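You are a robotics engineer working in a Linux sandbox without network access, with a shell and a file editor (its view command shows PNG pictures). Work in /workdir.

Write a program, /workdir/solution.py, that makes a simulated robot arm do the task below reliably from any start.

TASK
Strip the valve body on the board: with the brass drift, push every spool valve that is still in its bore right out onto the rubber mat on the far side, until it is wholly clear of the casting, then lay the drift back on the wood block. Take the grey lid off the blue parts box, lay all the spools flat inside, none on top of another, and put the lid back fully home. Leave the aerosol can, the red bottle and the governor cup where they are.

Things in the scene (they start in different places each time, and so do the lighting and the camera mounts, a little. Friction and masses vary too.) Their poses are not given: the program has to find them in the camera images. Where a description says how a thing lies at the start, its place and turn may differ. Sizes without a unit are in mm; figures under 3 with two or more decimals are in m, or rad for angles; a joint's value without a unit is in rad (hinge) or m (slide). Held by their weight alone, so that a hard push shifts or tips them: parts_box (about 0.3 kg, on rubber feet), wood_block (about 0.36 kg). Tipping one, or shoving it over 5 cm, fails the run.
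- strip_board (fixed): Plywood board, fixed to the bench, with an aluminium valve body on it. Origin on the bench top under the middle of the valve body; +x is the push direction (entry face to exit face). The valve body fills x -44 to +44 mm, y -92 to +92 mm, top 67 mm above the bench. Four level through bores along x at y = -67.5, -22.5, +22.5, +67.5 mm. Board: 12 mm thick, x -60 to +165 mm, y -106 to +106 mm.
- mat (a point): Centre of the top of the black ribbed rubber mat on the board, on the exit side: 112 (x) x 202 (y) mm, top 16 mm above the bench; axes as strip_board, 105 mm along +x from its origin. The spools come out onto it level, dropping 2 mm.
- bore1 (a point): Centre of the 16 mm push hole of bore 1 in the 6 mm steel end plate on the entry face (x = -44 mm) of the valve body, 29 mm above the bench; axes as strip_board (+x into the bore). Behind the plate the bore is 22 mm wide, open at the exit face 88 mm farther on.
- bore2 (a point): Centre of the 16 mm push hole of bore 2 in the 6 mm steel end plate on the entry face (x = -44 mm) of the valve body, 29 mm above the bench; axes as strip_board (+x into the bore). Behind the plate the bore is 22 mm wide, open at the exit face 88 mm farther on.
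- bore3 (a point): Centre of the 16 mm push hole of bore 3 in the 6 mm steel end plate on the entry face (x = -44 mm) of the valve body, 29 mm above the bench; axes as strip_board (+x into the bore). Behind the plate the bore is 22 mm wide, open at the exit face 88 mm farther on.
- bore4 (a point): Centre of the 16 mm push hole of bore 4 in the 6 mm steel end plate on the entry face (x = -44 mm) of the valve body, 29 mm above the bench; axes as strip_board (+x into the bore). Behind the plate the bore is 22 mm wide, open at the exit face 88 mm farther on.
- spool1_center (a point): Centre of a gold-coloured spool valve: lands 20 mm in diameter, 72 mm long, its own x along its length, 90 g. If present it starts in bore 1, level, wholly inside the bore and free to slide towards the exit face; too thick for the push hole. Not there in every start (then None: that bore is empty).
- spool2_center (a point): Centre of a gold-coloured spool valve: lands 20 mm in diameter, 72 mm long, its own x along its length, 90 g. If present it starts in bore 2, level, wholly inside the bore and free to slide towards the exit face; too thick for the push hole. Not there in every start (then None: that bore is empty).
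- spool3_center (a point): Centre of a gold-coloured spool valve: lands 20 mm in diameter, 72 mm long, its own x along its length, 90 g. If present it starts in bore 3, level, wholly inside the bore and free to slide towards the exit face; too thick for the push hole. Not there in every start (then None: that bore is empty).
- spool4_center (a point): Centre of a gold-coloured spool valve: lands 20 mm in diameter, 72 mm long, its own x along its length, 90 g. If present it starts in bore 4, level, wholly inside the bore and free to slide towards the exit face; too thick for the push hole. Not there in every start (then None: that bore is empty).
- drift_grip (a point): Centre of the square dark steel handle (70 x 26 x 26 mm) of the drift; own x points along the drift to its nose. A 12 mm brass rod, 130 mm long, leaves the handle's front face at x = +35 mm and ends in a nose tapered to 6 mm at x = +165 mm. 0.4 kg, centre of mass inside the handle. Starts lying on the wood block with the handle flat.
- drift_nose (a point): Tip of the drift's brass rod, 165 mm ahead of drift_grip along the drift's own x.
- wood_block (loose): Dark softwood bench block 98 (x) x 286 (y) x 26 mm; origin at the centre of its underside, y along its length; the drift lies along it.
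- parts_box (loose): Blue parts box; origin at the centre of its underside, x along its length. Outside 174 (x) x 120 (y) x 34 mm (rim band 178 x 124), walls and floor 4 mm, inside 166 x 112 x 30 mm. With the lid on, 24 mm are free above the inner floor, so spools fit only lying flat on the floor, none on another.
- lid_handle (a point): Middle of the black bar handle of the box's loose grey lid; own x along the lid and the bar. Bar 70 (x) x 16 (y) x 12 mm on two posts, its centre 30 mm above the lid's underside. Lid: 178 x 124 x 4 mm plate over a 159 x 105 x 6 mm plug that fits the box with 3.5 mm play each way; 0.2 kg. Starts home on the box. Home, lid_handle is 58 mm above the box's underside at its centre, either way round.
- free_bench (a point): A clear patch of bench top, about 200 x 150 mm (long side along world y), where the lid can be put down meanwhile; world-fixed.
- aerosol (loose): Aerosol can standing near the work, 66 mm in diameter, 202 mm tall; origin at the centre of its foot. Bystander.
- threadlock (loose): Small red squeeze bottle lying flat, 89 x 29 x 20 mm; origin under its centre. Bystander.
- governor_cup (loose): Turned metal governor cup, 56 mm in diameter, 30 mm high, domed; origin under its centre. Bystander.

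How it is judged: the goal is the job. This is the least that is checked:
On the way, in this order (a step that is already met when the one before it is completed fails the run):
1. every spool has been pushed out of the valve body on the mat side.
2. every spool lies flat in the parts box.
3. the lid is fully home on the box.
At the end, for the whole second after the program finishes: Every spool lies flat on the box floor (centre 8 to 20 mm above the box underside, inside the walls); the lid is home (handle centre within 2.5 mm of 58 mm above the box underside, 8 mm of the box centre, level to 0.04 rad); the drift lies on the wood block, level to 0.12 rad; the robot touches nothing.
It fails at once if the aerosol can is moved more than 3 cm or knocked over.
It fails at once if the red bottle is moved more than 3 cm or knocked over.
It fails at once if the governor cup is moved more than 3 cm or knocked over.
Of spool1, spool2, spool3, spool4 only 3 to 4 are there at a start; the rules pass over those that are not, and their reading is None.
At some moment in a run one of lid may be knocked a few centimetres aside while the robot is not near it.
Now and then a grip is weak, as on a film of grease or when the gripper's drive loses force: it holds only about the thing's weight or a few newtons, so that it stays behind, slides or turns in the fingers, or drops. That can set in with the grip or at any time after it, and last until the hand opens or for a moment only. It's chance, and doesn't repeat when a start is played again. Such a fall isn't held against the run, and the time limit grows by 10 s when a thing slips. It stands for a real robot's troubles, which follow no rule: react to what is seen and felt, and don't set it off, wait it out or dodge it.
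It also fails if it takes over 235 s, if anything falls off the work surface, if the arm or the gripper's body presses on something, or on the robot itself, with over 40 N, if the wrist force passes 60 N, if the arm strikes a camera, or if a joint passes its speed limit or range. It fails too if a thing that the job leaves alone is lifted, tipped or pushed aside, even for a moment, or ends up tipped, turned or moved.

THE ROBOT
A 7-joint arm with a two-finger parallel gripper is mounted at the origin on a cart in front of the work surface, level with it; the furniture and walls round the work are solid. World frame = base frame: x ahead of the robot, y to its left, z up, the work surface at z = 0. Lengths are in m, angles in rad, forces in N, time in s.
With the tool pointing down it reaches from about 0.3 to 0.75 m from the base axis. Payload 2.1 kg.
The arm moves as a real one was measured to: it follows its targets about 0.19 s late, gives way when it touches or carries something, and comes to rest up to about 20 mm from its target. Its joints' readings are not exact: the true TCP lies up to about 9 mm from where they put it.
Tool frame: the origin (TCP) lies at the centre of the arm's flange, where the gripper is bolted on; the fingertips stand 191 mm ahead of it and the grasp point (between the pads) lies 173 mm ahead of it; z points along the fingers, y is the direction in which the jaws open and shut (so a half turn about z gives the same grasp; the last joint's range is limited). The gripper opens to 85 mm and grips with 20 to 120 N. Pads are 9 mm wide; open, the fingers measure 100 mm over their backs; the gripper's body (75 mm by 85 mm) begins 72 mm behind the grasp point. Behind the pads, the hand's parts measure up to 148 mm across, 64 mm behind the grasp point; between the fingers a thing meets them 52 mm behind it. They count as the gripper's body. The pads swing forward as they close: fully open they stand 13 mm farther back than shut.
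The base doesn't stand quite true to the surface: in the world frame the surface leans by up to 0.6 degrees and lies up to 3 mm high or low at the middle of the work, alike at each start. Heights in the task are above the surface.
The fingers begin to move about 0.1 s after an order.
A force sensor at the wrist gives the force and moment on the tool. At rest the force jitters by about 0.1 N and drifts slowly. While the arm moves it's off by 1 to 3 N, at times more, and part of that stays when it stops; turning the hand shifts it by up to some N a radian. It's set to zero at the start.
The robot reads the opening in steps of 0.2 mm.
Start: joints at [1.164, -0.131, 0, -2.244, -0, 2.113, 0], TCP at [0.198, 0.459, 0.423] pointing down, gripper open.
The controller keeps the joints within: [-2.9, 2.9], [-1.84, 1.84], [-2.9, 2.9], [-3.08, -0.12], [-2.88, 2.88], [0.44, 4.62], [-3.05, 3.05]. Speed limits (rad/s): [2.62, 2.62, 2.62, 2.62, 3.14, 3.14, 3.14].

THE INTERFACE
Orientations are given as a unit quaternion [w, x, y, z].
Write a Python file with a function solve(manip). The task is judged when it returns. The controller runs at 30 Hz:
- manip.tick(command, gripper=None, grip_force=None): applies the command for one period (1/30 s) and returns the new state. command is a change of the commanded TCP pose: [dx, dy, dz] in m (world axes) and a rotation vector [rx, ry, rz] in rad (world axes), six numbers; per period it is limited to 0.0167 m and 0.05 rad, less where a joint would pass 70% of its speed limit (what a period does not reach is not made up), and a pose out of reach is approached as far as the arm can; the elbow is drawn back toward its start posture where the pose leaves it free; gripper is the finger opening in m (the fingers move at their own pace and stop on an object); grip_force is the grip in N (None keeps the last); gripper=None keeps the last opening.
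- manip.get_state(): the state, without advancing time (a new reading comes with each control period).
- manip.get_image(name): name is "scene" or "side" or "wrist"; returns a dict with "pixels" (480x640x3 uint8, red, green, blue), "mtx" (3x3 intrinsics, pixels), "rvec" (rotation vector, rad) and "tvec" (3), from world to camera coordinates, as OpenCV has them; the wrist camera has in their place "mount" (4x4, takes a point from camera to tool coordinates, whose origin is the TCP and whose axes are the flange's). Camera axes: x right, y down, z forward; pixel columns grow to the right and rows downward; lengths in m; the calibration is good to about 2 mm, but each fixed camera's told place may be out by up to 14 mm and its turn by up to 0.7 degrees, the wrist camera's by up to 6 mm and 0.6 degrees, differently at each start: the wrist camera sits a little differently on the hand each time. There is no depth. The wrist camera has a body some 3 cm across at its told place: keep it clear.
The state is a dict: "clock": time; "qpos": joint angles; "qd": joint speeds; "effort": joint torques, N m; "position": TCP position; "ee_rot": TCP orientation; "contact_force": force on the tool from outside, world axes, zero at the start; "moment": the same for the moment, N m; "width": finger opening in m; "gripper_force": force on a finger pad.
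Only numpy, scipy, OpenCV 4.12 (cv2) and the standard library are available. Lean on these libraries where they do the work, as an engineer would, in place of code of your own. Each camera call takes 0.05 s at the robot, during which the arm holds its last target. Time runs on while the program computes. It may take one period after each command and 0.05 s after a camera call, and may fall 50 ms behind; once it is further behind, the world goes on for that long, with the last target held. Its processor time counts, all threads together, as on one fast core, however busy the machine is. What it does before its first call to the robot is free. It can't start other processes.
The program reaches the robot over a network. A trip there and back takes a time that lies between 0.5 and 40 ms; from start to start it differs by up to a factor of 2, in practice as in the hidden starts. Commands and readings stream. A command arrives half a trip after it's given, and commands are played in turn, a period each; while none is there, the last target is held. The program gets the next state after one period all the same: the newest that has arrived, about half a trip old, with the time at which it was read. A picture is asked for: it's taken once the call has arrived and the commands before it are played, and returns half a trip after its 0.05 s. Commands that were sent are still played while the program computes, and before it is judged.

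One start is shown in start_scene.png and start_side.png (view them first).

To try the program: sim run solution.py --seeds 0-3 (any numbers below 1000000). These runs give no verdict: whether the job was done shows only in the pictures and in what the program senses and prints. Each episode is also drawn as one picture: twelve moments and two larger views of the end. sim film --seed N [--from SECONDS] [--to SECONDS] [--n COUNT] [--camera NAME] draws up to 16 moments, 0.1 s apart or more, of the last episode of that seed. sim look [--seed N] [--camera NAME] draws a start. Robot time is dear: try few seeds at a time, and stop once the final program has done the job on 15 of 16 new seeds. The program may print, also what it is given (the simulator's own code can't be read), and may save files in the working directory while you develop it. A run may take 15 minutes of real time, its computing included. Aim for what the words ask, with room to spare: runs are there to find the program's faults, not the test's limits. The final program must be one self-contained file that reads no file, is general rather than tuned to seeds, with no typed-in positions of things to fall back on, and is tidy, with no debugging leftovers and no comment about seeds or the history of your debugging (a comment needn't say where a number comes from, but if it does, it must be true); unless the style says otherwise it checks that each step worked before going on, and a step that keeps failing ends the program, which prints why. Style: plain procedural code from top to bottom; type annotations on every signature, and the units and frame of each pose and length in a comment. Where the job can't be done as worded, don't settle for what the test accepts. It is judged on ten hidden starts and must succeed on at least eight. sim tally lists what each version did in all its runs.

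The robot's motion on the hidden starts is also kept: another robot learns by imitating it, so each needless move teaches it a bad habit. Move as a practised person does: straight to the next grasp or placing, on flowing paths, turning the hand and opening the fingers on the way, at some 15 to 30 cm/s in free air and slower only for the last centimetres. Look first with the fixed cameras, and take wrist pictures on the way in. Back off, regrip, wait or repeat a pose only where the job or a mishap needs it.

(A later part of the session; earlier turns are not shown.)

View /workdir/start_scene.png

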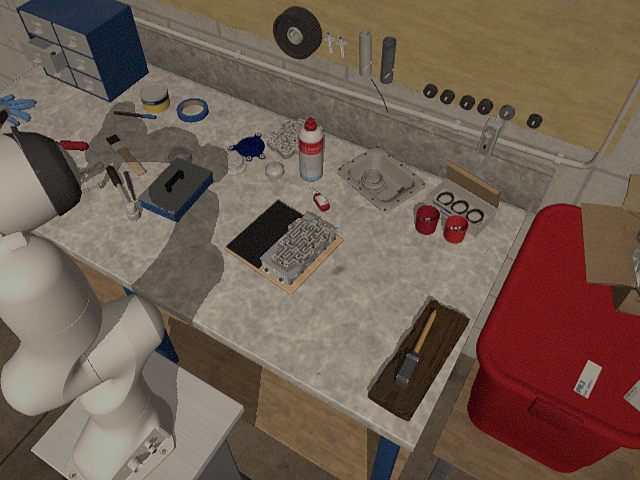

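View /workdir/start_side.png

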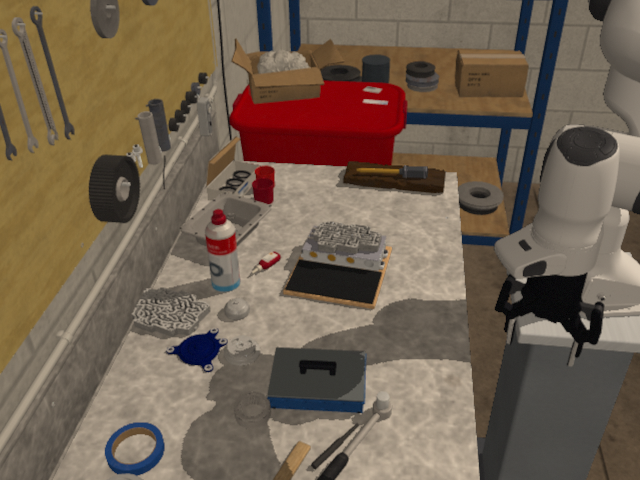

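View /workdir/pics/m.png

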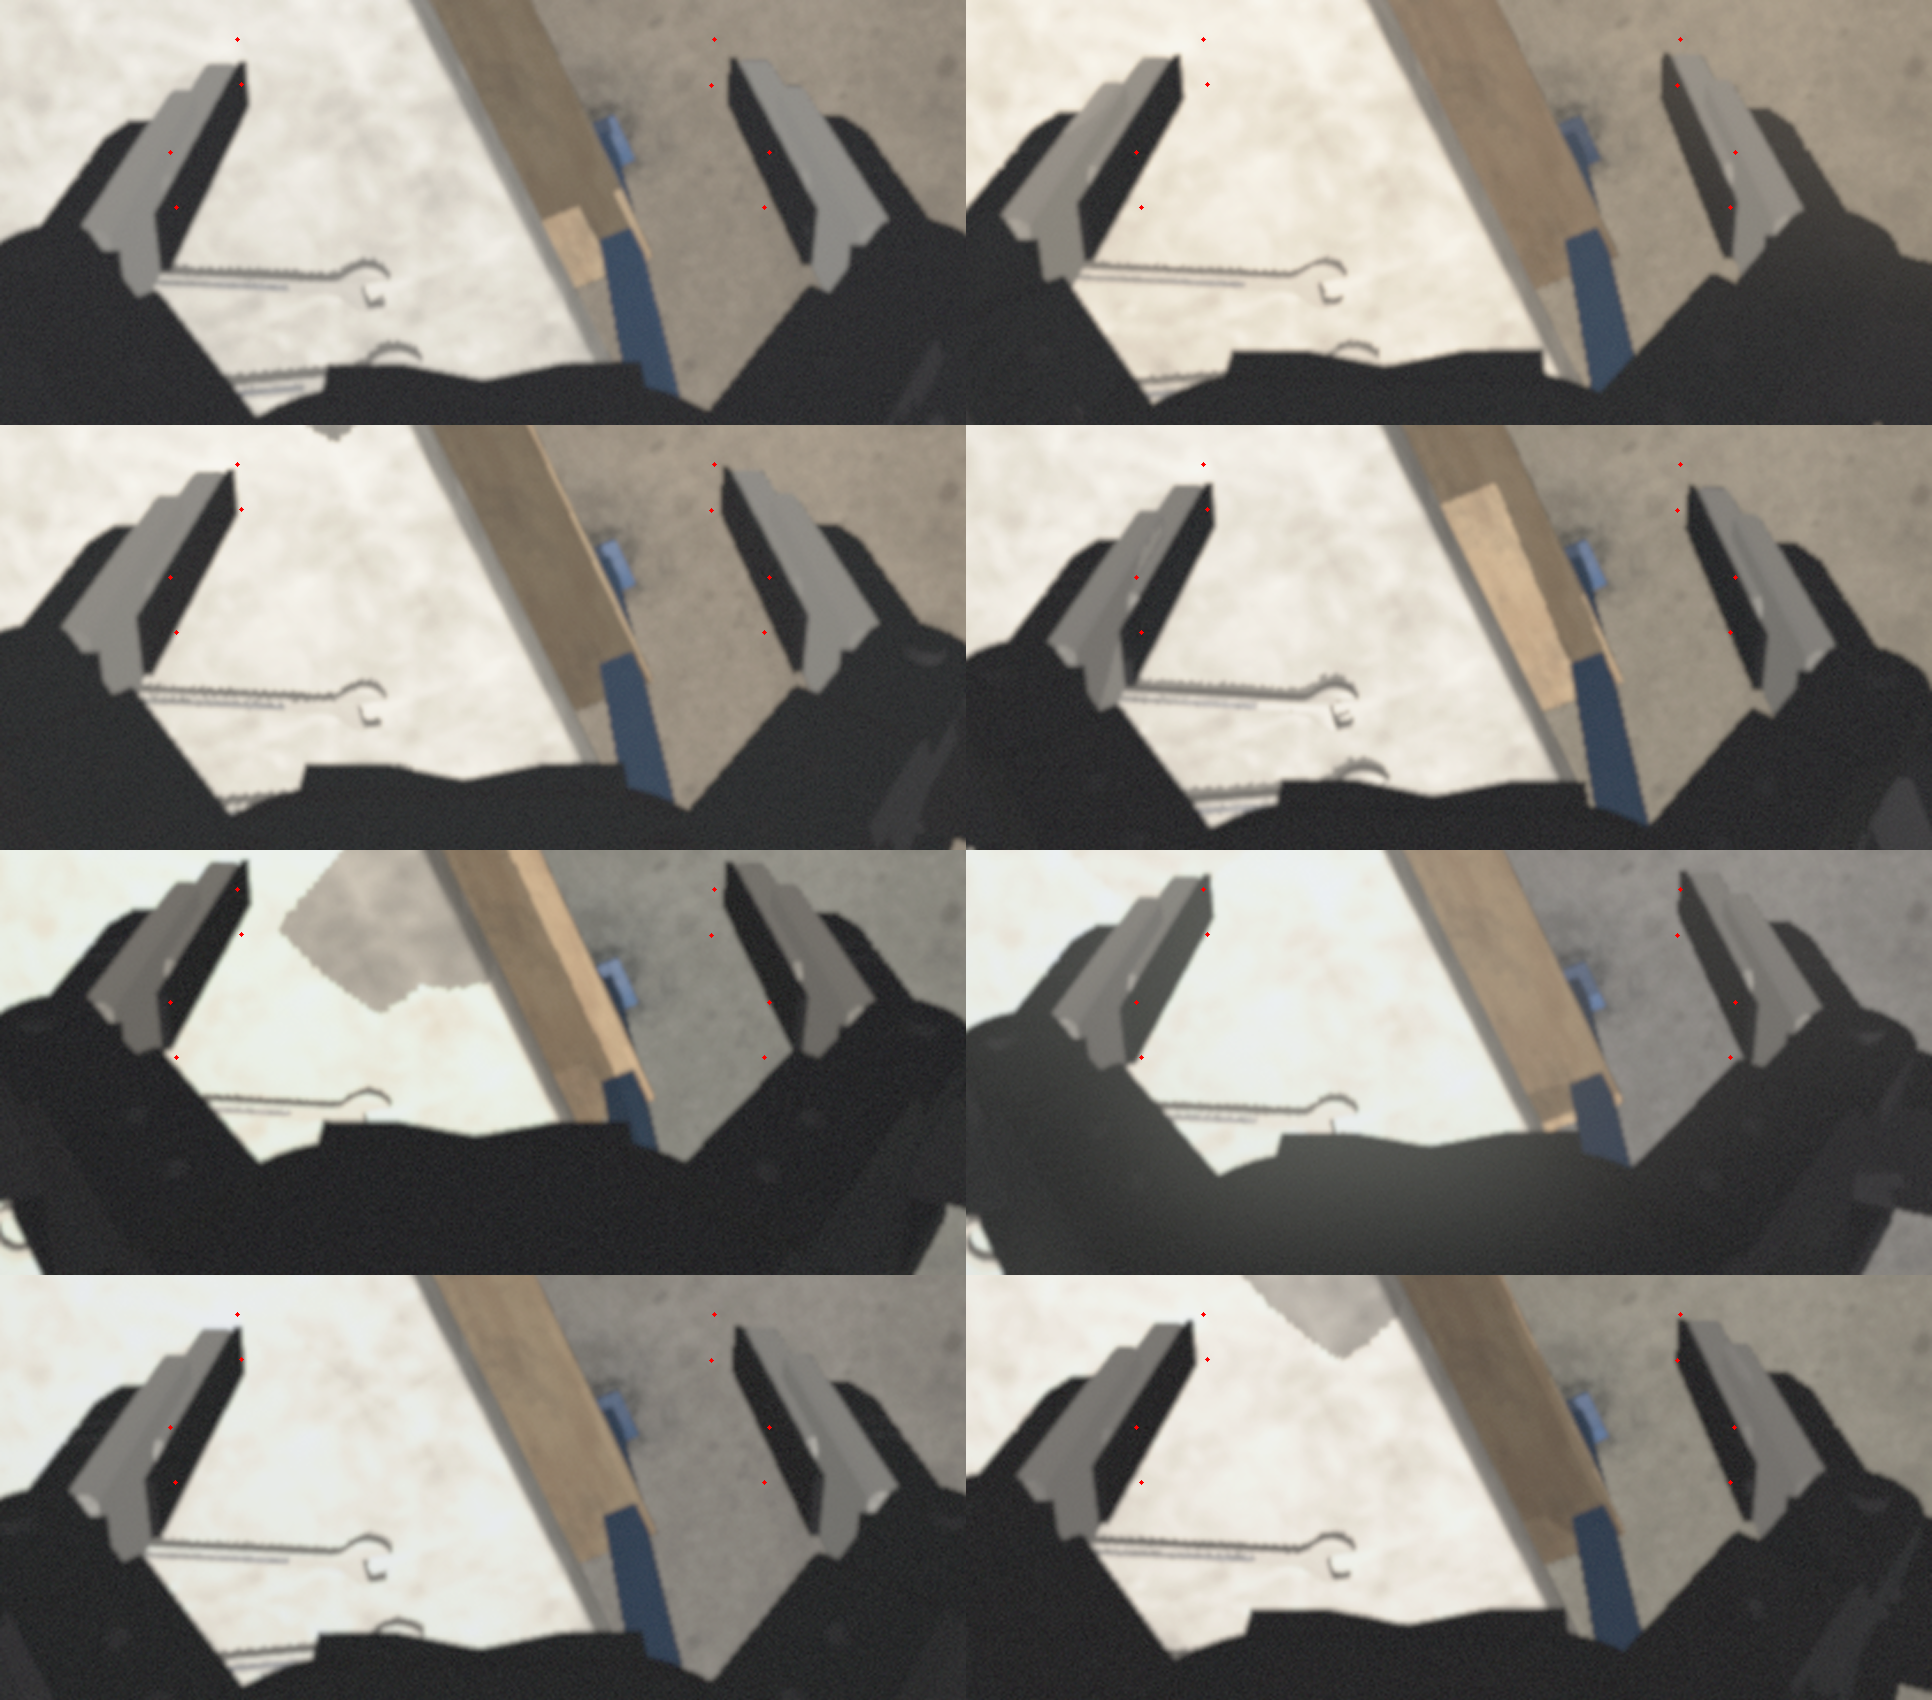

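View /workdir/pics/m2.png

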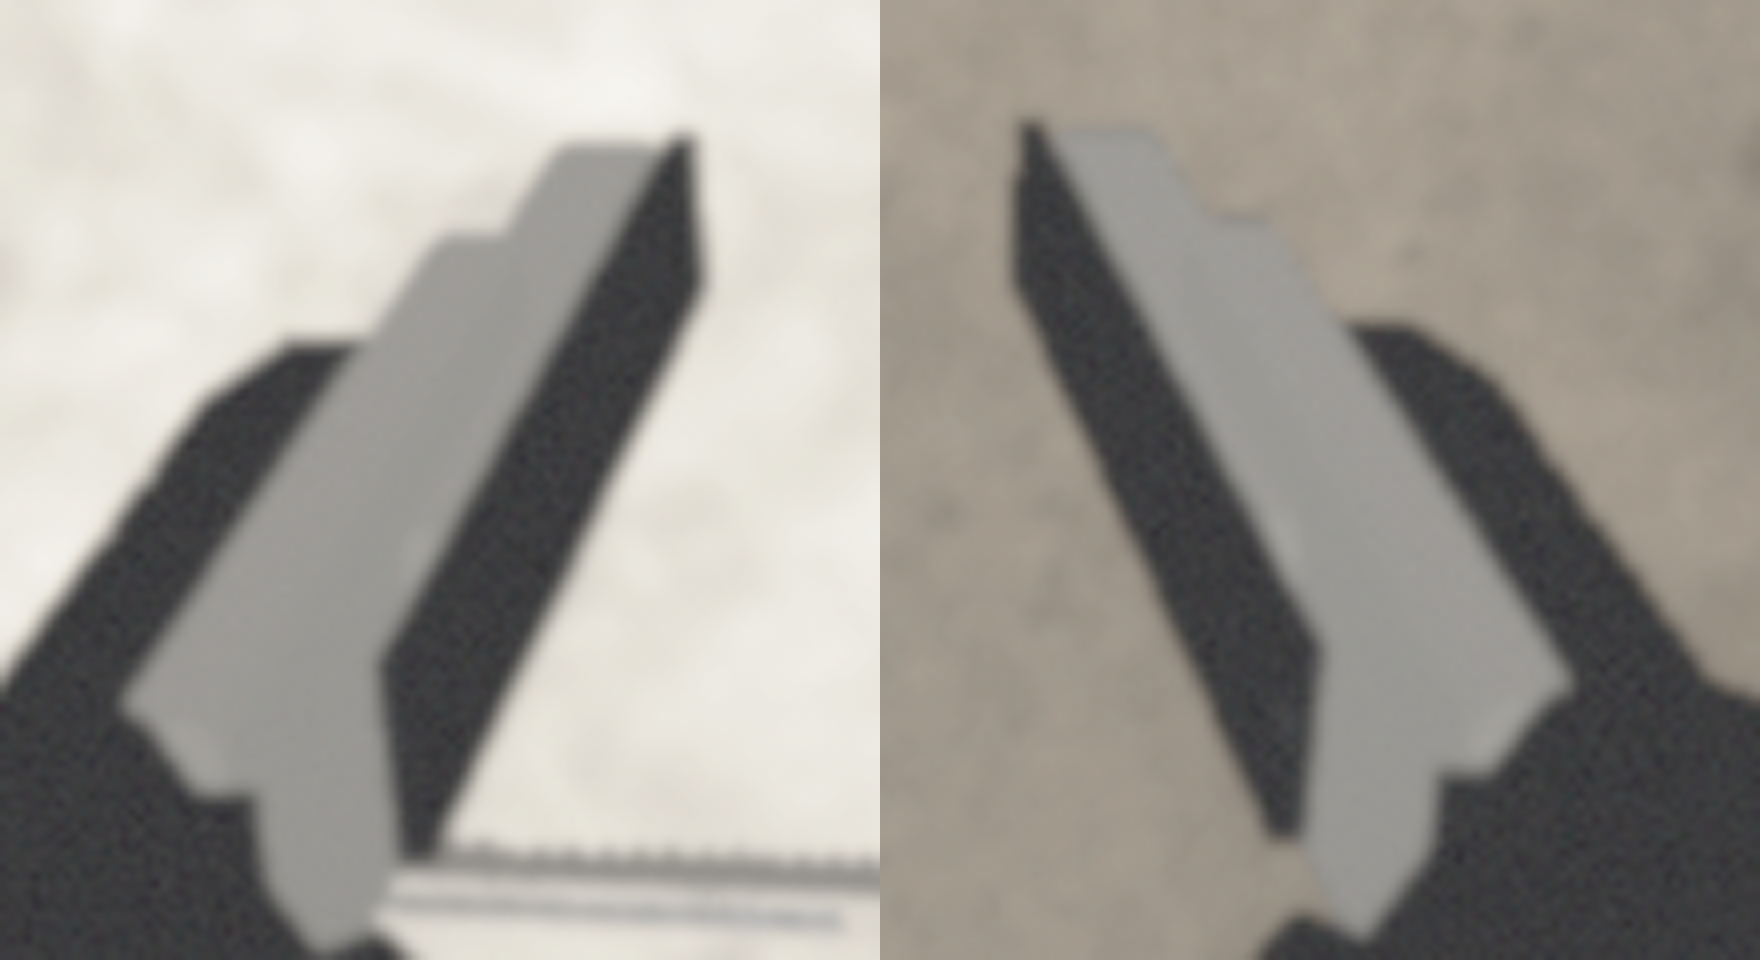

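```bash
cd /workdir; mkdir -p parts; cat > parts/a_head.py <<'E'
"""Strip the valve body with the drift, box the spools and close the box.

Units are m, rad, N and s throughout.  A "pose" is a 4x4 matrix that takes points from a
thing's own frame to the world (robot base) frame, unless its comment names another frame.
The "hand" frame has its origin at the grasp point, x towards the wrist camera, y along the
jaws' travel and z up the fingers, so that a hand pointing straight down is only turned about
the world's z.  A "goal" is a hand pose in the world written as [x, y, z, yaw, pitch, roll],
its yaw unwrapped so that it also says which way round the last joint is wound.
"""
from collections import deque
from dataclasses import dataclass, field
from typing import Any, Callable, Optional, Sequence

import cv2
import numpy as np
from scipy.optimize import least_squares
from scipy.spatial.transform import Rotation

cv2.setNumThreads(1)
Array = np.ndarray


class StepFailed(Exception):
    """A step of the job keeps failing; the message says why."""


# ------------------------------------------------------------------------------ geometry

def make_pose(x: float = 0.0, y: float = 0.0, z: float = 0.0,
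              yaw: float = 0.0, pitch: float = 0.0, roll: float = 0.0) -> Array:
    """Pose from a position (m) and z-y-x angles (rad); positive pitch dips the own x axis."""
    pose = np.eye(4)
    pose[:3, :3] = Rotation.from_euler("ZYX", [yaw, pitch, roll]).as_matrix()
    pose[:3, 3] = x, y, z
    return pose


def pose_numbers(pose: Array) -> Array:
    """[x, y, z, yaw, pitch, roll] (m, rad) of a pose, in the frame that the pose is given in."""
    return np.r_[pose[:3, 3], Rotation.from_matrix(pose[:3, :3]).as_euler("ZYX")]


def yaw_of(pose: Array) -> float:
    """Heading (rad) of a pose's own x axis."""
    return float(np.arctan2(pose[1, 0], pose[0, 0]))


def wrap(angle: float, period: float = 2 * np.pi) -> float:
    """The angle (rad) brought within half a period of zero."""
    return (angle + period / 2) % period - period / 2


def apply(pose: Array, points: Any) -> Array:
    """Points (m, last axis xyz) taken from the pose's own frame to its parent frame."""
    return np.asarray(points, float) @ pose[:3, :3].T + pose[:3, 3]


def invert(pose: Array) -> Array:
    """The pose of the parent frame in the own frame."""
    return np.linalg.inv(pose)

E
cat > parts/b_vision.py <<'E'

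# ------------------------------------------------------------------------------ pictures

@dataclass
class View:
    pixels: Array       # red, green, blue
    white: Array        # pixel value of the lit bench top
    mtx: Array          # intrinsics, pixels
    camera: Array       # pose of the camera in the world


def make_view(image: dict, camera: Array) -> View:
    """A view from a camera's picture and the camera's pose in the world."""
    sample = image["pixels"][::8, ::8].reshape(-1, 3).astype(np.float32)
    level = sample.min(axis=1)
    white = np.median(sample[level >= np.percentile(level, 80)], axis=0)
    return View(np.ascontiguousarray(image["pixels"]), white, np.array(image["mtx"]), camera)


def fixed_view(image: dict) -> View:
    """A view from a fixed camera's picture, at its told place."""
    from_world = np.eye(4)
    from_world[:3, :3] = cv2.Rodrigues(np.array(image["rvec"], float))[0]
    from_world[:3, 3] = np.ravel(image["tvec"])
    return make_view(image, invert(from_world))


def project(view: View, points: Array) -> Array:
    """Pixel (column, row) of world points (m)."""
    rays = (points - view.camera[:3, 3]) @ view.camera[:3, :3] @ view.mtx.T
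    return rays[..., :2] / np.maximum(rays[..., 2:], 1e-3)


def colours_at(view: View, pixels: Array) -> Array:
    """Colours (1 = lit bench) at a 2-D array of pixels; NaN outside the picture."""
    pixels = pixels.astype(np.float32)
    colours = cv2.remap(view.pixels, pixels, None, cv2.INTER_LINEAR) / view.white
    height, width = view.pixels.shape[:2]
    column, row = pixels[..., 0], pixels[..., 1]
    colours[(column < 0) | (row < 0) | (column > width - 1) | (row > height - 1)] = np.nan
    return colours


def ramp(value: Array, zero: float, one: float) -> Array:
    """0 at `zero`, 1 at `one`, linear in between."""
    return np.clip((value - zero) / (one - zero), 0.0, 1.0)


def shade(colours: Array, name: str) -> Array:
    """One named measure of colours.  The first few are linear, for placing edges; the rest
    are memberships from 0 to 1, for finding things."""
    red, green, blue = colours[..., 0], colours[..., 1], colours[..., 2]
    light = (red + green + blue) / 3
    if name == "darkness":
        return -light
    if name == "yellowness":
        return 2 * (green - blue)
    if name == "blueness":
        return 2 * (blue - red)
    warmth = (red - blue) / (red + blue + 0.1)
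    if name == "warmth":
        return 2 * warmth
    if name == "black":
        return ramp(light, 0.6, 0.2) * ramp(np.abs(warmth), 0.2, 0.1)
    if name == "steel":
        return ramp(light, 0.8, 0.55) * ramp(np.abs(warmth), 0.13, 0.06)
    if name == "blue":
        return ramp(warmth, -0.08, -0.25)
    if name == "red":
        return ramp((red - green) / (red + green + 0.1), 0.25, 0.4)
    not_red = ramp((green - blue) / (np.abs(red - blue) + 0.02), 0.15, 0.3)
    if name == "wood":
        return ramp(warmth, 0.04, 0.14) * not_red
    if name == "dark wood":
        return ramp(warmth, 0.03, 0.1) * ramp(light, 0.7, 0.5) * not_red
    if name == "brass":
        return ramp(green - blue, 0.08, 0.25) * not_red
    raise KeyError(name)


def plan_view(view: View, centre: Array, half: int, cell: float) -> Array:
    """Colours on the level plane through `centre` (world, m): rows along y, columns along x,
    `half` cells of size `cell` (m) each way."""
    steps = np.arange(-half, half + 1) * cell
    x, y = np.meshgrid(centre[0] + steps, centre[1] + steps)
    return colours_at(view, project(view, np.dstack([x, y, np.full_like(x, centre[2])])))


# A patch is (shade, weight, x0, x1, y0, y1, z): a level rectangle in a thing's own frame (m)
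# where that shade is expected (weight > 0) or not (weight < 0).
Patch = tuple[str, float, float, float, float, float, float]


def search(view: View, patches: Sequence[Patch], centre: Array, reach: float,
           yaws: Sequence[float], cell: float) -> tuple[Array, float]:
    """Best level pose (world) of a pattern of patches within `reach` (m) of `centre`
    (world, m), and its score, the weighted sum of the patches' mean shades."""
    eye = view.camera[:3, 3]
    plane = centre + [0, 0, patches[0][6]]
    corners = np.array([[(x0, y0, z), (x1, y0, z), (x1, y1, z), (x0, y1, z)]
                        for _, _, x0, x1, y0, y1, z in patches])
    # Each rectangle is cast along the line of sight onto the plane of the first one.
    outlines = [apply(make_pose(*centre, yaw), corners) - eye for yaw in yaws]
    outlines = [(eye + rays * (plane[2] - eye[2]) / rays[..., 2:] - plane)[..., :2] / cell
                for rays in outlines]
    size = int(np.abs(outlines).max()) + 2
    span = int(reach / cell)
    colours = plan_view(view, plane, span + size, cell)
    maps = {name: np.nan_to_num(shade(colours, name)).astype(np.float32)
            for name in {patch[0] for patch in patches}}
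    best_score, best_pose = -np.inf, np.eye(4)
    for yaw, outline in zip(yaws, outlines):
        kernels = {name: np.zeros((2 * size + 1,) * 2, np.float32) for name in maps}
        for (name, weight, *_), polygon in zip(patches, outline):
            mask = np.zeros(kernels[name].shape, np.uint8)
            cv2.fillConvexPoly(mask, np.round((polygon + size) * 16).astype(np.int32), 1, shift=4)
            kernels[name] += mask * np.float32(weight / max(np.count_nonzero(mask), 1))
        scores = sum(cv2.matchTemplate(maps[name], kernels[name], cv2.TM_CCORR) for name in maps)
        _, score, _, cell_xy = cv2.minMaxLoc(scores)
        if score > best_score:
            x, y = centre[:2] + (np.array(cell_xy) - span) * cell
            best_score, best_pose = score, make_pose(x, y, centre[2], yaw)
    return best_pose, best_score


# An edge is (shade, start, end, inward): a straight line in a thing's own frame (m), and the
# direction in which the shade is higher.  An outline gives a thing's edges as they are seen
# from a point (m) in its own frame.
Edge = tuple[str, Sequence[float], Sequence[float], Sequence[float]]
Outline = Callable[[Array], list[Edge]]


def find_edges(view: View, pose: Array, outline: Outline, reach: int,
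               spacing: float) -> tuple[Array, Array, Array, int]:
    """Look up to `reach` pixels across a thing's edges, every `spacing` (m) along them.
    Gives the edge points found (own frame, m), their pixels, the pixel normals, and the
    number of points looked for."""
    names, points, along, inward = [], [], [], []
    for name, start, end, side in outline(apply(invert(pose), view.camera[:3, 3])):
        run = np.subtract(end, start)
        count = max(2, int(np.linalg.norm(run) / spacing))
        names += [name] * count
        points.append(start + np.outer((np.arange(count) + 0.5) / count, run))
        along += [run / np.linalg.norm(run)] * count
        inward += [side] * count
    names, points = np.array(names), np.vstack(points)
    pixels = project(view, apply(pose, points))
    tangents = project(view, apply(pose, points + 1e-3 * np.array(along))) - pixels
    tangents /= np.linalg.norm(tangents, axis=1, keepdims=True)
    normals = tangents[:, ::-1] * [1, -1]
    sides = project(view, apply(pose, points + 1e-3 * np.array(inward))) - pixels
    normals *= np.where(np.sum(normals * sides, axis=1, keepdims=True) < 0, -1, 1)
    offsets = np.arange(-reach - 2, reach + 3)
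    across = pixels[:, None] + offsets[:, None] * normals[:, None]
    colours = np.mean([colours_at(view, across + shift * tangents[:, None])
                       for shift in (-1, 0, 1)], axis=0)
    profiles = np.zeros(colours.shape[:2])
    for name in set(names):
        profiles[names == name] = shade(colours[names == name], name)
    visible = np.isfinite(profiles[:, reach:reach + 5]).all(axis=1)
    slopes = np.nan_to_num(profiles[:, 2:] - profiles[:, :-2])
    nearness = 1 - 0.5 * (offsets[2:-2] / reach) ** 2
    peak = np.argmax(slopes[:, 1:-1] * nearness, axis=1) + 1
    before, top, after = (slopes[np.arange(len(peak)), peak + k] for k in (-1, 0, 1))
    found = visible & (top > 0.035) & (top >= before) & (top >= after)
    shift = offsets[peak + 1] + (after - before) / np.maximum(4 * top - 2 * (before + after), 1e-6)
    return (points[found], (pixels + shift[:, None] * normals)[found], normals[found],
            int(visible.sum()))


def nudged(pose: Array, change: Array) -> Array:
    """The pose shifted (m) and turned (rotation vector, rad) in its own frame."""
    step = np.eye(4)
    step[:3, :3] = cv2.Rodrigues(change[3:])[0]
    step[:3, 3] = change[:3]
    return pose @ step


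def fit(views: Sequence[View], guess: Array, outline: Outline, doubt: Sequence[float],
        reaches: Sequence[int] = (8, 4, 3), spacing: float = 0.003) -> tuple[Array, float]:
    """Pose (world) that lays an outline on the edges in the views, and the share of the
    outline that is matched.  `doubt` is how far the guess may be out along (m) and about
    (rad) its own axes."""
    doubt, change, share = np.array(doubt), np.zeros(6), 0.0
    for reach in reaches:
        matches = [find_edges(view, nudged(guess, change * doubt), outline, reach, spacing)
                   for view in views]
        if sum(len(match[0]) for match in matches) < 8:
            return guess, 0.0

        def misses(trial: Array) -> Array:
            pose = nudged(guess, trial * doubt)
            gaps = np.concatenate([np.sum((project(view, apply(pose, points)) - pixels) * normals, 1)
                                   for view, (points, pixels, normals, _) in zip(views, matches)])
            scale = reach / 5
            return np.r_[np.sign(gaps) * scale * np.sqrt(np.log1p((gaps / scale) ** 2)), trial]

        result = least_squares(misses, change, method="lm", ftol=1e-3, xtol=1e-3, max_nfev=60)
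        change = result.x
        share = np.sum(np.abs(result.fun[:-6]) < 0.75) / sum(match[3] for match in matches)
    return nudged(guess, change * doubt), float(share)

E
cat > dev/viz.py <<'E'
import sys,pickle,glob,os,time,cv2,numpy as np
src=''.join(open(f).read() for f in sorted(glob.glob('/workdir/parts/*.py')))
exec(compile(src,'sol','exec'))
np.set_printoptions(precision=4,suppress=True,linewidth=170)
def starts():
    return [pickle.load(open(f,'rb')) for f in sorted(glob.glob('/workdir/data/start*.pkl'),key=os.path.getmtime)]
def draw(view,items,S=2,gamma=.8):
    im=cv2.resize((255*(view.pixels[...,::-1]/255)**gamma).astype(np.uint8),None,fx=S,fy=S,interpolation=cv2.INTER_CUBIC)
    for pose,m in items:
        if callable(m): segs=[(a,b) for _,a,b,_ in m(apply(invert(pose),view.camera[:3,3]))]
        else:
            segs=[]
            for n,w,x0,x1,y0,y1,z in m:
                if w>0:
                    c=[(x0,y0,z),(x1,y0,z),(x1,y1,z),(x0,y1,z)];segs+=[(c[i],c[i-1]) for i in range(4)]
        for a,b in segs:
            p=np.clip(np.round(((project(view,apply(pose,[a,b]))+.5)*S-.5)*16),-1e6,1e6).astype(int)
            cv2.line(im,tuple(p[0]),tuple(p[1]),(0,255,0) if callable(m) else (255,0,255),1,16,4)
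    return im
def sheet(ims,n,path='/workdir/pics/m.png'):
    ims=list(ims)
    while len(ims)%n: ims.append(np.zeros_like(ims[0]))
    cv2.imwrite(path,np.vstack([np.hstack(ims[i:i+n]) for i in range(0,len(ims),n)]))
E
cat > parts/c_models.py <<'E'

# ------------------------------------------------------------------------------ the things
BOARD_PATCHES: list[Patch] = [
    ("black", 1.0, 0.065, 0.159, -0.099, 0.099, 0.016),
    ("black", -0.3, 0.165, 0.180, -0.099, 0.099, 0.012),
    ("black", -0.15, 0.065, 0.159, 0.105, 0.120, 0.012),
    ("black", -0.15, 0.065, 0.159, -0.120, -0.105, 0.012),
    ("black", -0.3, -0.030, 0.030, -0.070, 0.070, 0.060),
    ("wood", 0.2, 0.161, 0.166, -0.104, 0.104, 0.010),
    ("wood", 0.1, 0.050, 0.160, 0.101, 0.106, 0.010),
    ("wood", 0.1, 0.050, 0.160, -0.106, -0.101, 0.010),
    ("wood", 0.2, -0.060, -0.046, -0.104, 0.104, 0.012)]
BLOCK_PATCHES: list[Patch] = [
    ("dark wood", 1.0, -0.049, 0.049, -0.143, 0.143, 0.018),
    ("dark wood", -0.2, -0.075, -0.055, -0.143, 0.143, 0.018),
    ("dark wood", -0.2, 0.055, 0.075, -0.143, 0.143, 0.018)]
DRIFT_PATCHES: list[Patch] = [
    ("brass", 1.0, 0.044, 0.162, -0.004, 0.004, 0.0),
    ("brass", -0.5, 0.044, 0.162, 0.012, 0.020, 0.0),
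    ("brass", -0.5, 0.044, 0.162, -0.020, -0.012, 0.0),
    ("brass", -0.2, 0.169, 0.185, -0.006, 0.006, 0.0),
    ("steel", 0.6, -0.035, 0.035, -0.012, 0.012, 0.006)]
LID_PATCHES: list[Patch] = [
    ("black", 1.0, -0.034, 0.034, -0.007, 0.007, 0.002),
    ("black", -0.4, -0.075, 0.075, 0.040, 0.056, -0.020),
    ("black", -0.4, -0.075, 0.075, -0.056, -0.040, -0.020),
    ("steel", 1.0, -0.087, 0.087, -0.060, 0.060, -0.020),
    ("steel", -0.15, -0.087, 0.087, 0.066, 0.078, -0.020),
    ("steel", -0.15, -0.087, 0.087, -0.078, -0.066, -0.020),
    ("steel", -0.15, 0.093, 0.105, -0.060, 0.060, -0.020),
    ("steel", -0.15, -0.105, -0.093, -0.060, 0.060, -0.020)]
E
cat > dev/t1.py <<'E'
exec(open('/workdir/dev/viz.py').read())
D=starts();views=[fixed_view(d['scene']) for d in D]
for s in (106,109,111,112,117,127,130,132,108,116,123,125,140,135,146,121):
    im=dict(D[1]['scene']);im['pixels']=cv2.imread(f'pics/look_{s-93}.png')[...,::-1];views.append(fixed_view(im))
out=[]
for v in views:
    t=time.process_time();items=[];sc=[]
    for P,z,yaws,cell in((BOARD_PATCHES,0,np.arange(0,2*np.pi,.15),.008),(BLOCK_PATCHES,0,np.arange(0,np.pi,.15),.008),(LID_PATCHES,.058,np.arange(0,np.pi,.15),.006)):
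        p,s=search(v,P,np.array([.5,0,z]),.5,yaws,cell)
        p,s=search(v,P,p[:3,3],.015,yaw_of(p)+np.arange(-.15,.16,.025),.003);items.append((p,P));sc.append(s)
    p,s=search(v,DRIFT_PATCHES,items[1][0][:3,3]+[0,0,.039],.15,np.arange(0,2*np.pi,.08),.005);items.append((p,DRIFT_PATCHES));sc.append(s)
    print(np.round(sc,2),round(time.process_time()-t,2),v.white)
    out.append(draw(v,items,1)[140:450,100:500])
sheet(out,5)
E
python3 dev/t1.py
```

View /workdir/pics/m.png

```text
[0.85 0.87 1.3  0.57] 1.34 [171. 163. 152.]
[1.27 0.87 1.7  0.43] 1.32 [175. 164. 146.]
[1.22 0.86 1.53 0.76] 1.32 [166. 158. 148.]
[1.17 0.88 1.36 0.6 ] 1.32 [173. 164. 152.]
[1.21 0.92 1.53 0.59] 1.33 [174. 179. 168.]
[0.98 0.9  1.41 0.79] 1.31 [169. 170. 159.]
[1.07 0.92 1.52 0.6 ] 1.59 [174. 173. 166.]
[1.   0.85 1.56 0.58] 1.53 [182. 177. 164.]
[1.15 0.84 1.45 1.3 ] 1.31 [171. 161. 151.]
[1.2  0.8  1.71 0.6 ] 1.3 [169. 161. 149.]
[1.2  0.82 1.64 1.22] 1.32 [152. 140. 125.]
[0.86 0.88 1.66 0.51] 1.31 [166. 157. 145.]
[0.85 0.74 1.46 1.16] 1.3 [161. 152. 142.]
[0.92 0.82 1.25 0.51] 1.32 [170. 163. 154.]
[0.83 0.8  1.1  0.54] 1.3 [177. 175. 169.]
[1.23 0.79 1.59 0.56] 1.35 [163. 153. 139.]
[1.17 0.88 1.59 0.6 ] 1.3 [159. 150. 138.]
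[1.25 0.88 1.71 0.6 ] 1.32 [168. 169. 157.]
[1.11 0.87 1.39 0.56] 1.33 [171. 163. 152.]
[0.94 0.87 1.32 0.6 ] 1.37 [161. 158. 143.]
[1.06 0.79 1.76 1.19] 1.34 [151. 144. 133.]
[0.95 0.88 1.2  0.52] 1.3 [175. 162. 144.]
[0.87 0.82 1.15 0.55] 1.3 [168. 159. 149.]
[1.21 0.83 1.55 1.19] 1.3 [158. 149. 139.]
```

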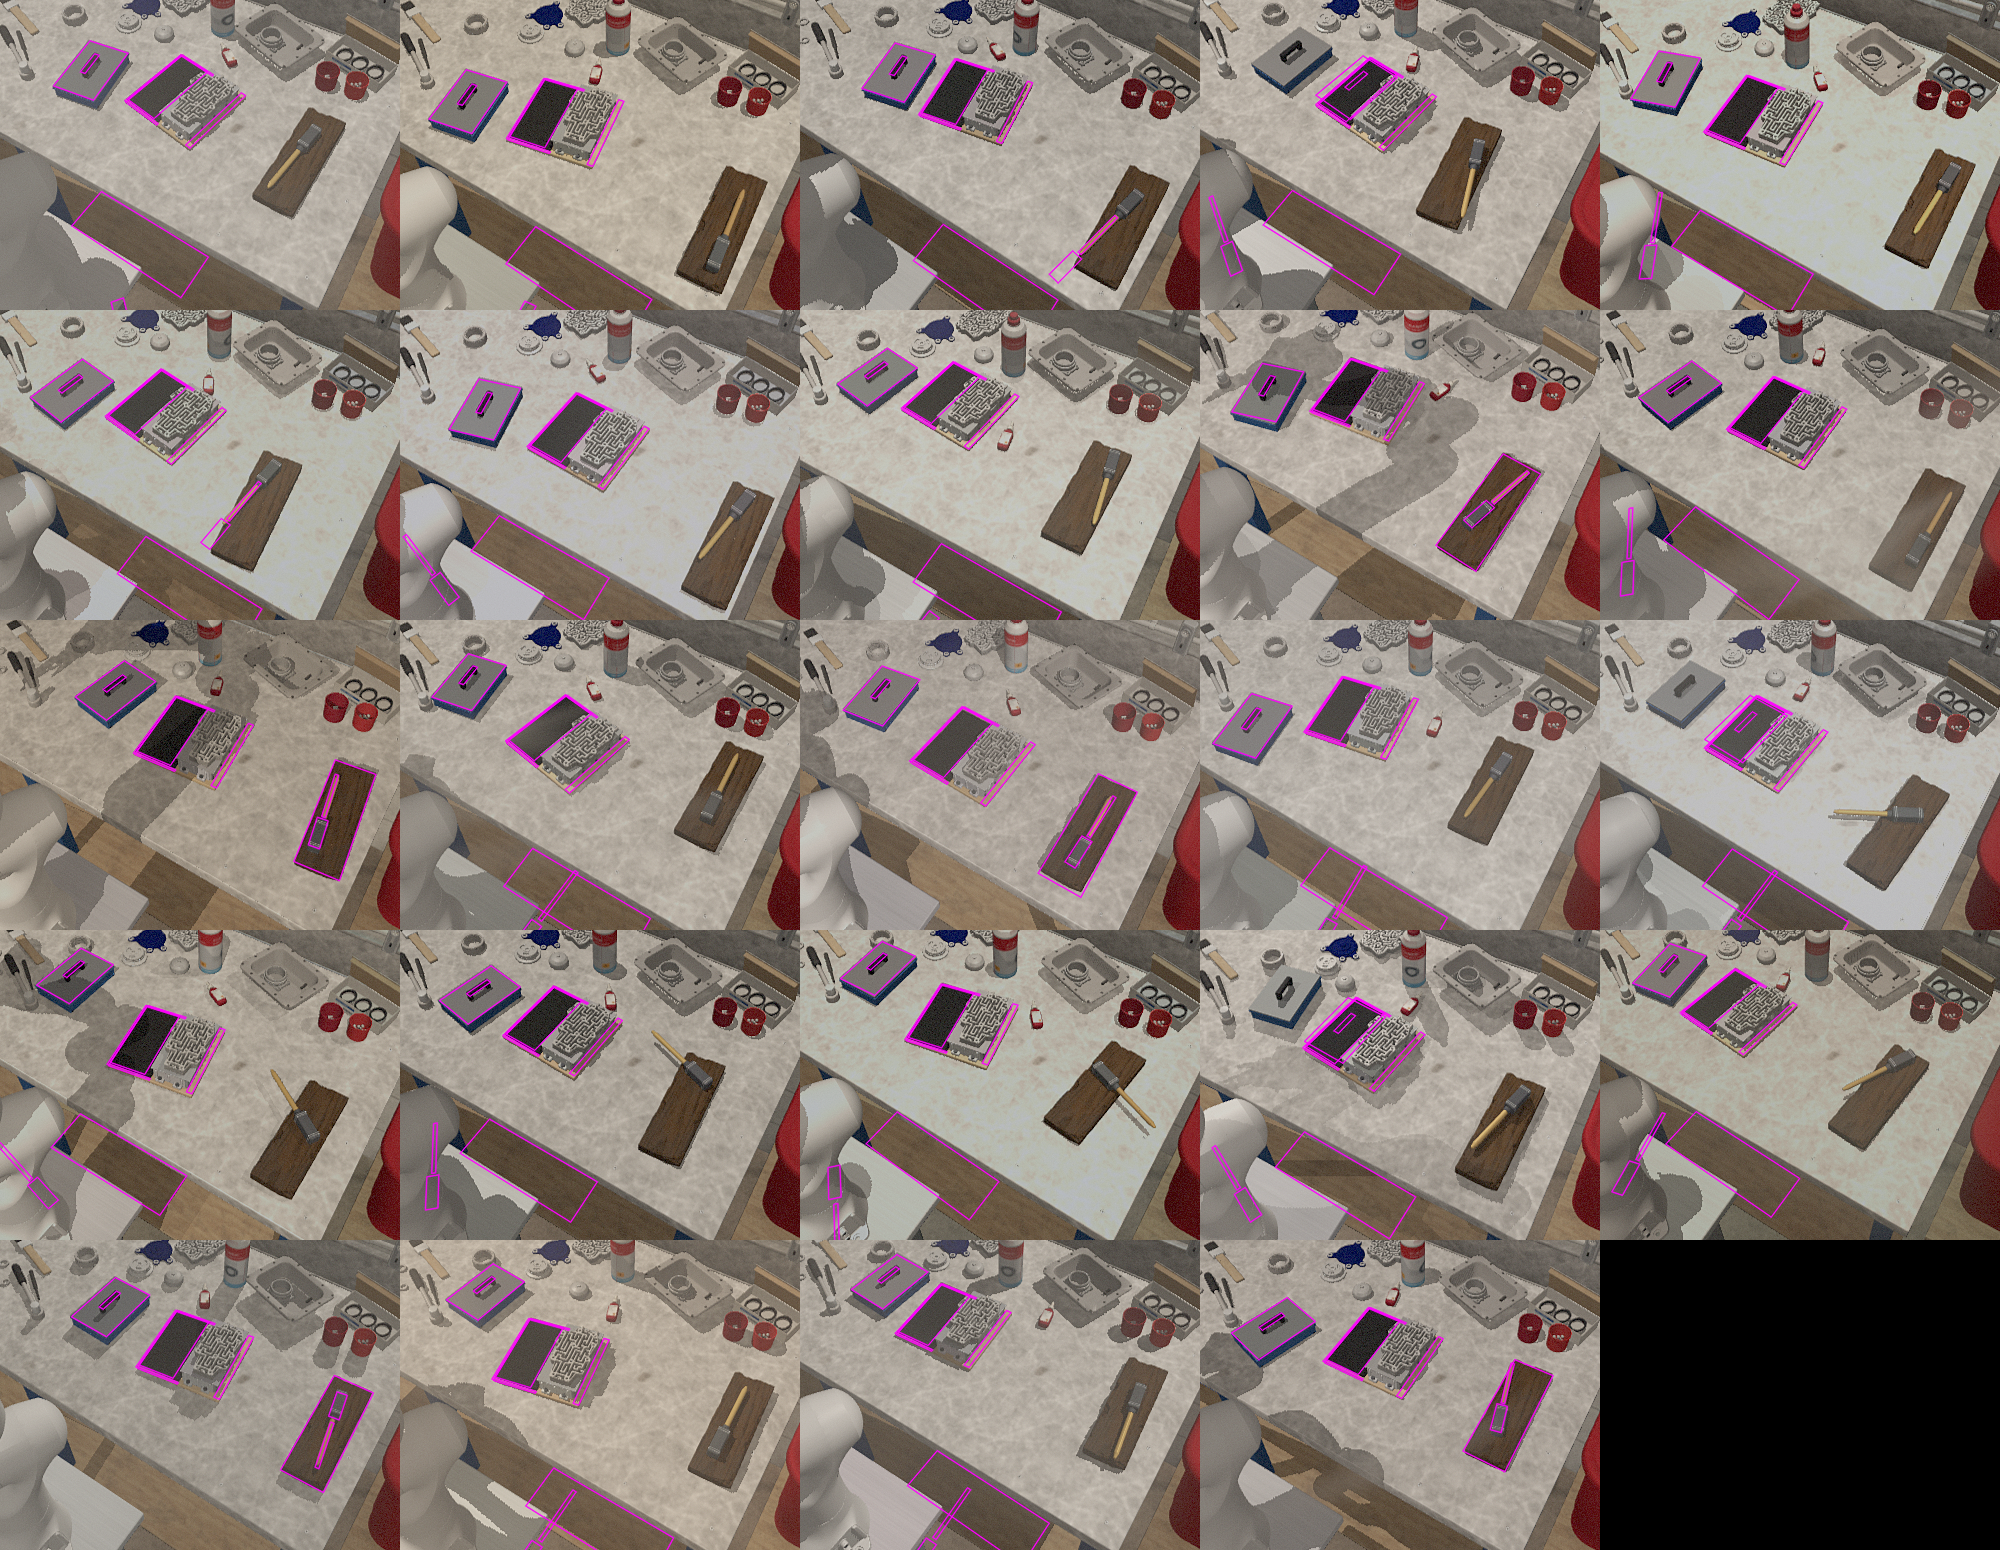

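```bash
cd /workdir; python3 - <<'E'
s=open('parts/b_vision.py').read()
s=s.replace("def plan_view(view: View, centre: Array, half: int, cell: float)","def plan_view(view: View, centre: Array, half: Sequence[int], cell: float)")
s=s.replace('''`half` cells of size `cell` (m) each way."""
    steps = np.arange(-half, half + 1) * cell
    x, y = np.meshgrid(centre[0] + steps, centre[1] + steps)''','''`half` (x, y) cells of size `cell` (m) each way."""
    x, y = np.meshgrid(*(centre[k] + np.arange(-half[k], half[k] + 1) * cell for k in (0, 1)))''')
s=s.replace("centre: Array, reach: float,\n           yaws","centre: Array, reach: Any,\n           yaws")
s=s.replace("within `reach` (m) of `centre`\n    (world, m), and","within `reach` (m, one figure or x and y)\n    of `centre` (world, m), and")
s=s.replace("span = int(reach / cell)","span = (np.ones(2) * reach / cell).astype(int)")
open('parts/b_vision.py','w').write(s)
E
cat > dev/t2.py <<'E'
exec(open('/workdir/dev/viz.py').read())
D=starts()
def model(q):
    z0,t,px,py,tip=q
    def o(eye):
        E=[]
        for s in(-1,1):
            y=s*.04273;y2=y+s*t
            E+=[("darkness",(.0045,y,tip-.002),(.0045,y,z0+.004),(-1,0,0)),
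                ("darkness",(-.0035,y,tip),(.0035,y,tip),(0,0,-1)),
                ("darkness",(-.0045,y2,tip-.003),(-.0045,y2,z0+.002),(1,0,0)),
                ("darkness",(-.0035,y2,z0),(.0035,y2,z0),(0,0,1)),
                ("darkness",(px,s*.0095,.101),(px,s*.0165,.101),(1,0,0))]
        return E
    return o
PP=[("black",1,-.02,.02,-.02,.02,0)]
import itertools
q=np.array([.130,.0013,.0,.0,.178])
# palm position from mean picture location
d=D[0]['wrist'];v=make_view(d,np.array(d['mount']))
for px in(-.01,-.005,0,.005,.01): print(px,project(v,np.array([[px,.0165,.101],[px,-.0165,.101]])).ravel())
for z in(.126,.13,.134): print(z,project(v,np.array([[.0045,.044,z],[.0045,-.044,z]])).ravel())
E
python3 dev/t2.py
```

```text
-0.01 [227.5489 433.6541 369.0161 433.6945]
-0.005 [228.7852 451.2954 368.2777 451.3303]
0 [229.9874 468.4509 367.5596 468.4807]
0.005 [231.157  485.1405 366.8611 485.1653]
0.01 [232.2953 501.3828 366.1812 501.403 ]
0.126 [155.6161 414.5922 449.1843 414.6872]
0.13 [160.38   405.9279 445.293  406.025 ]
0.134 [164.8709 397.76   441.6245 397.8588]
```

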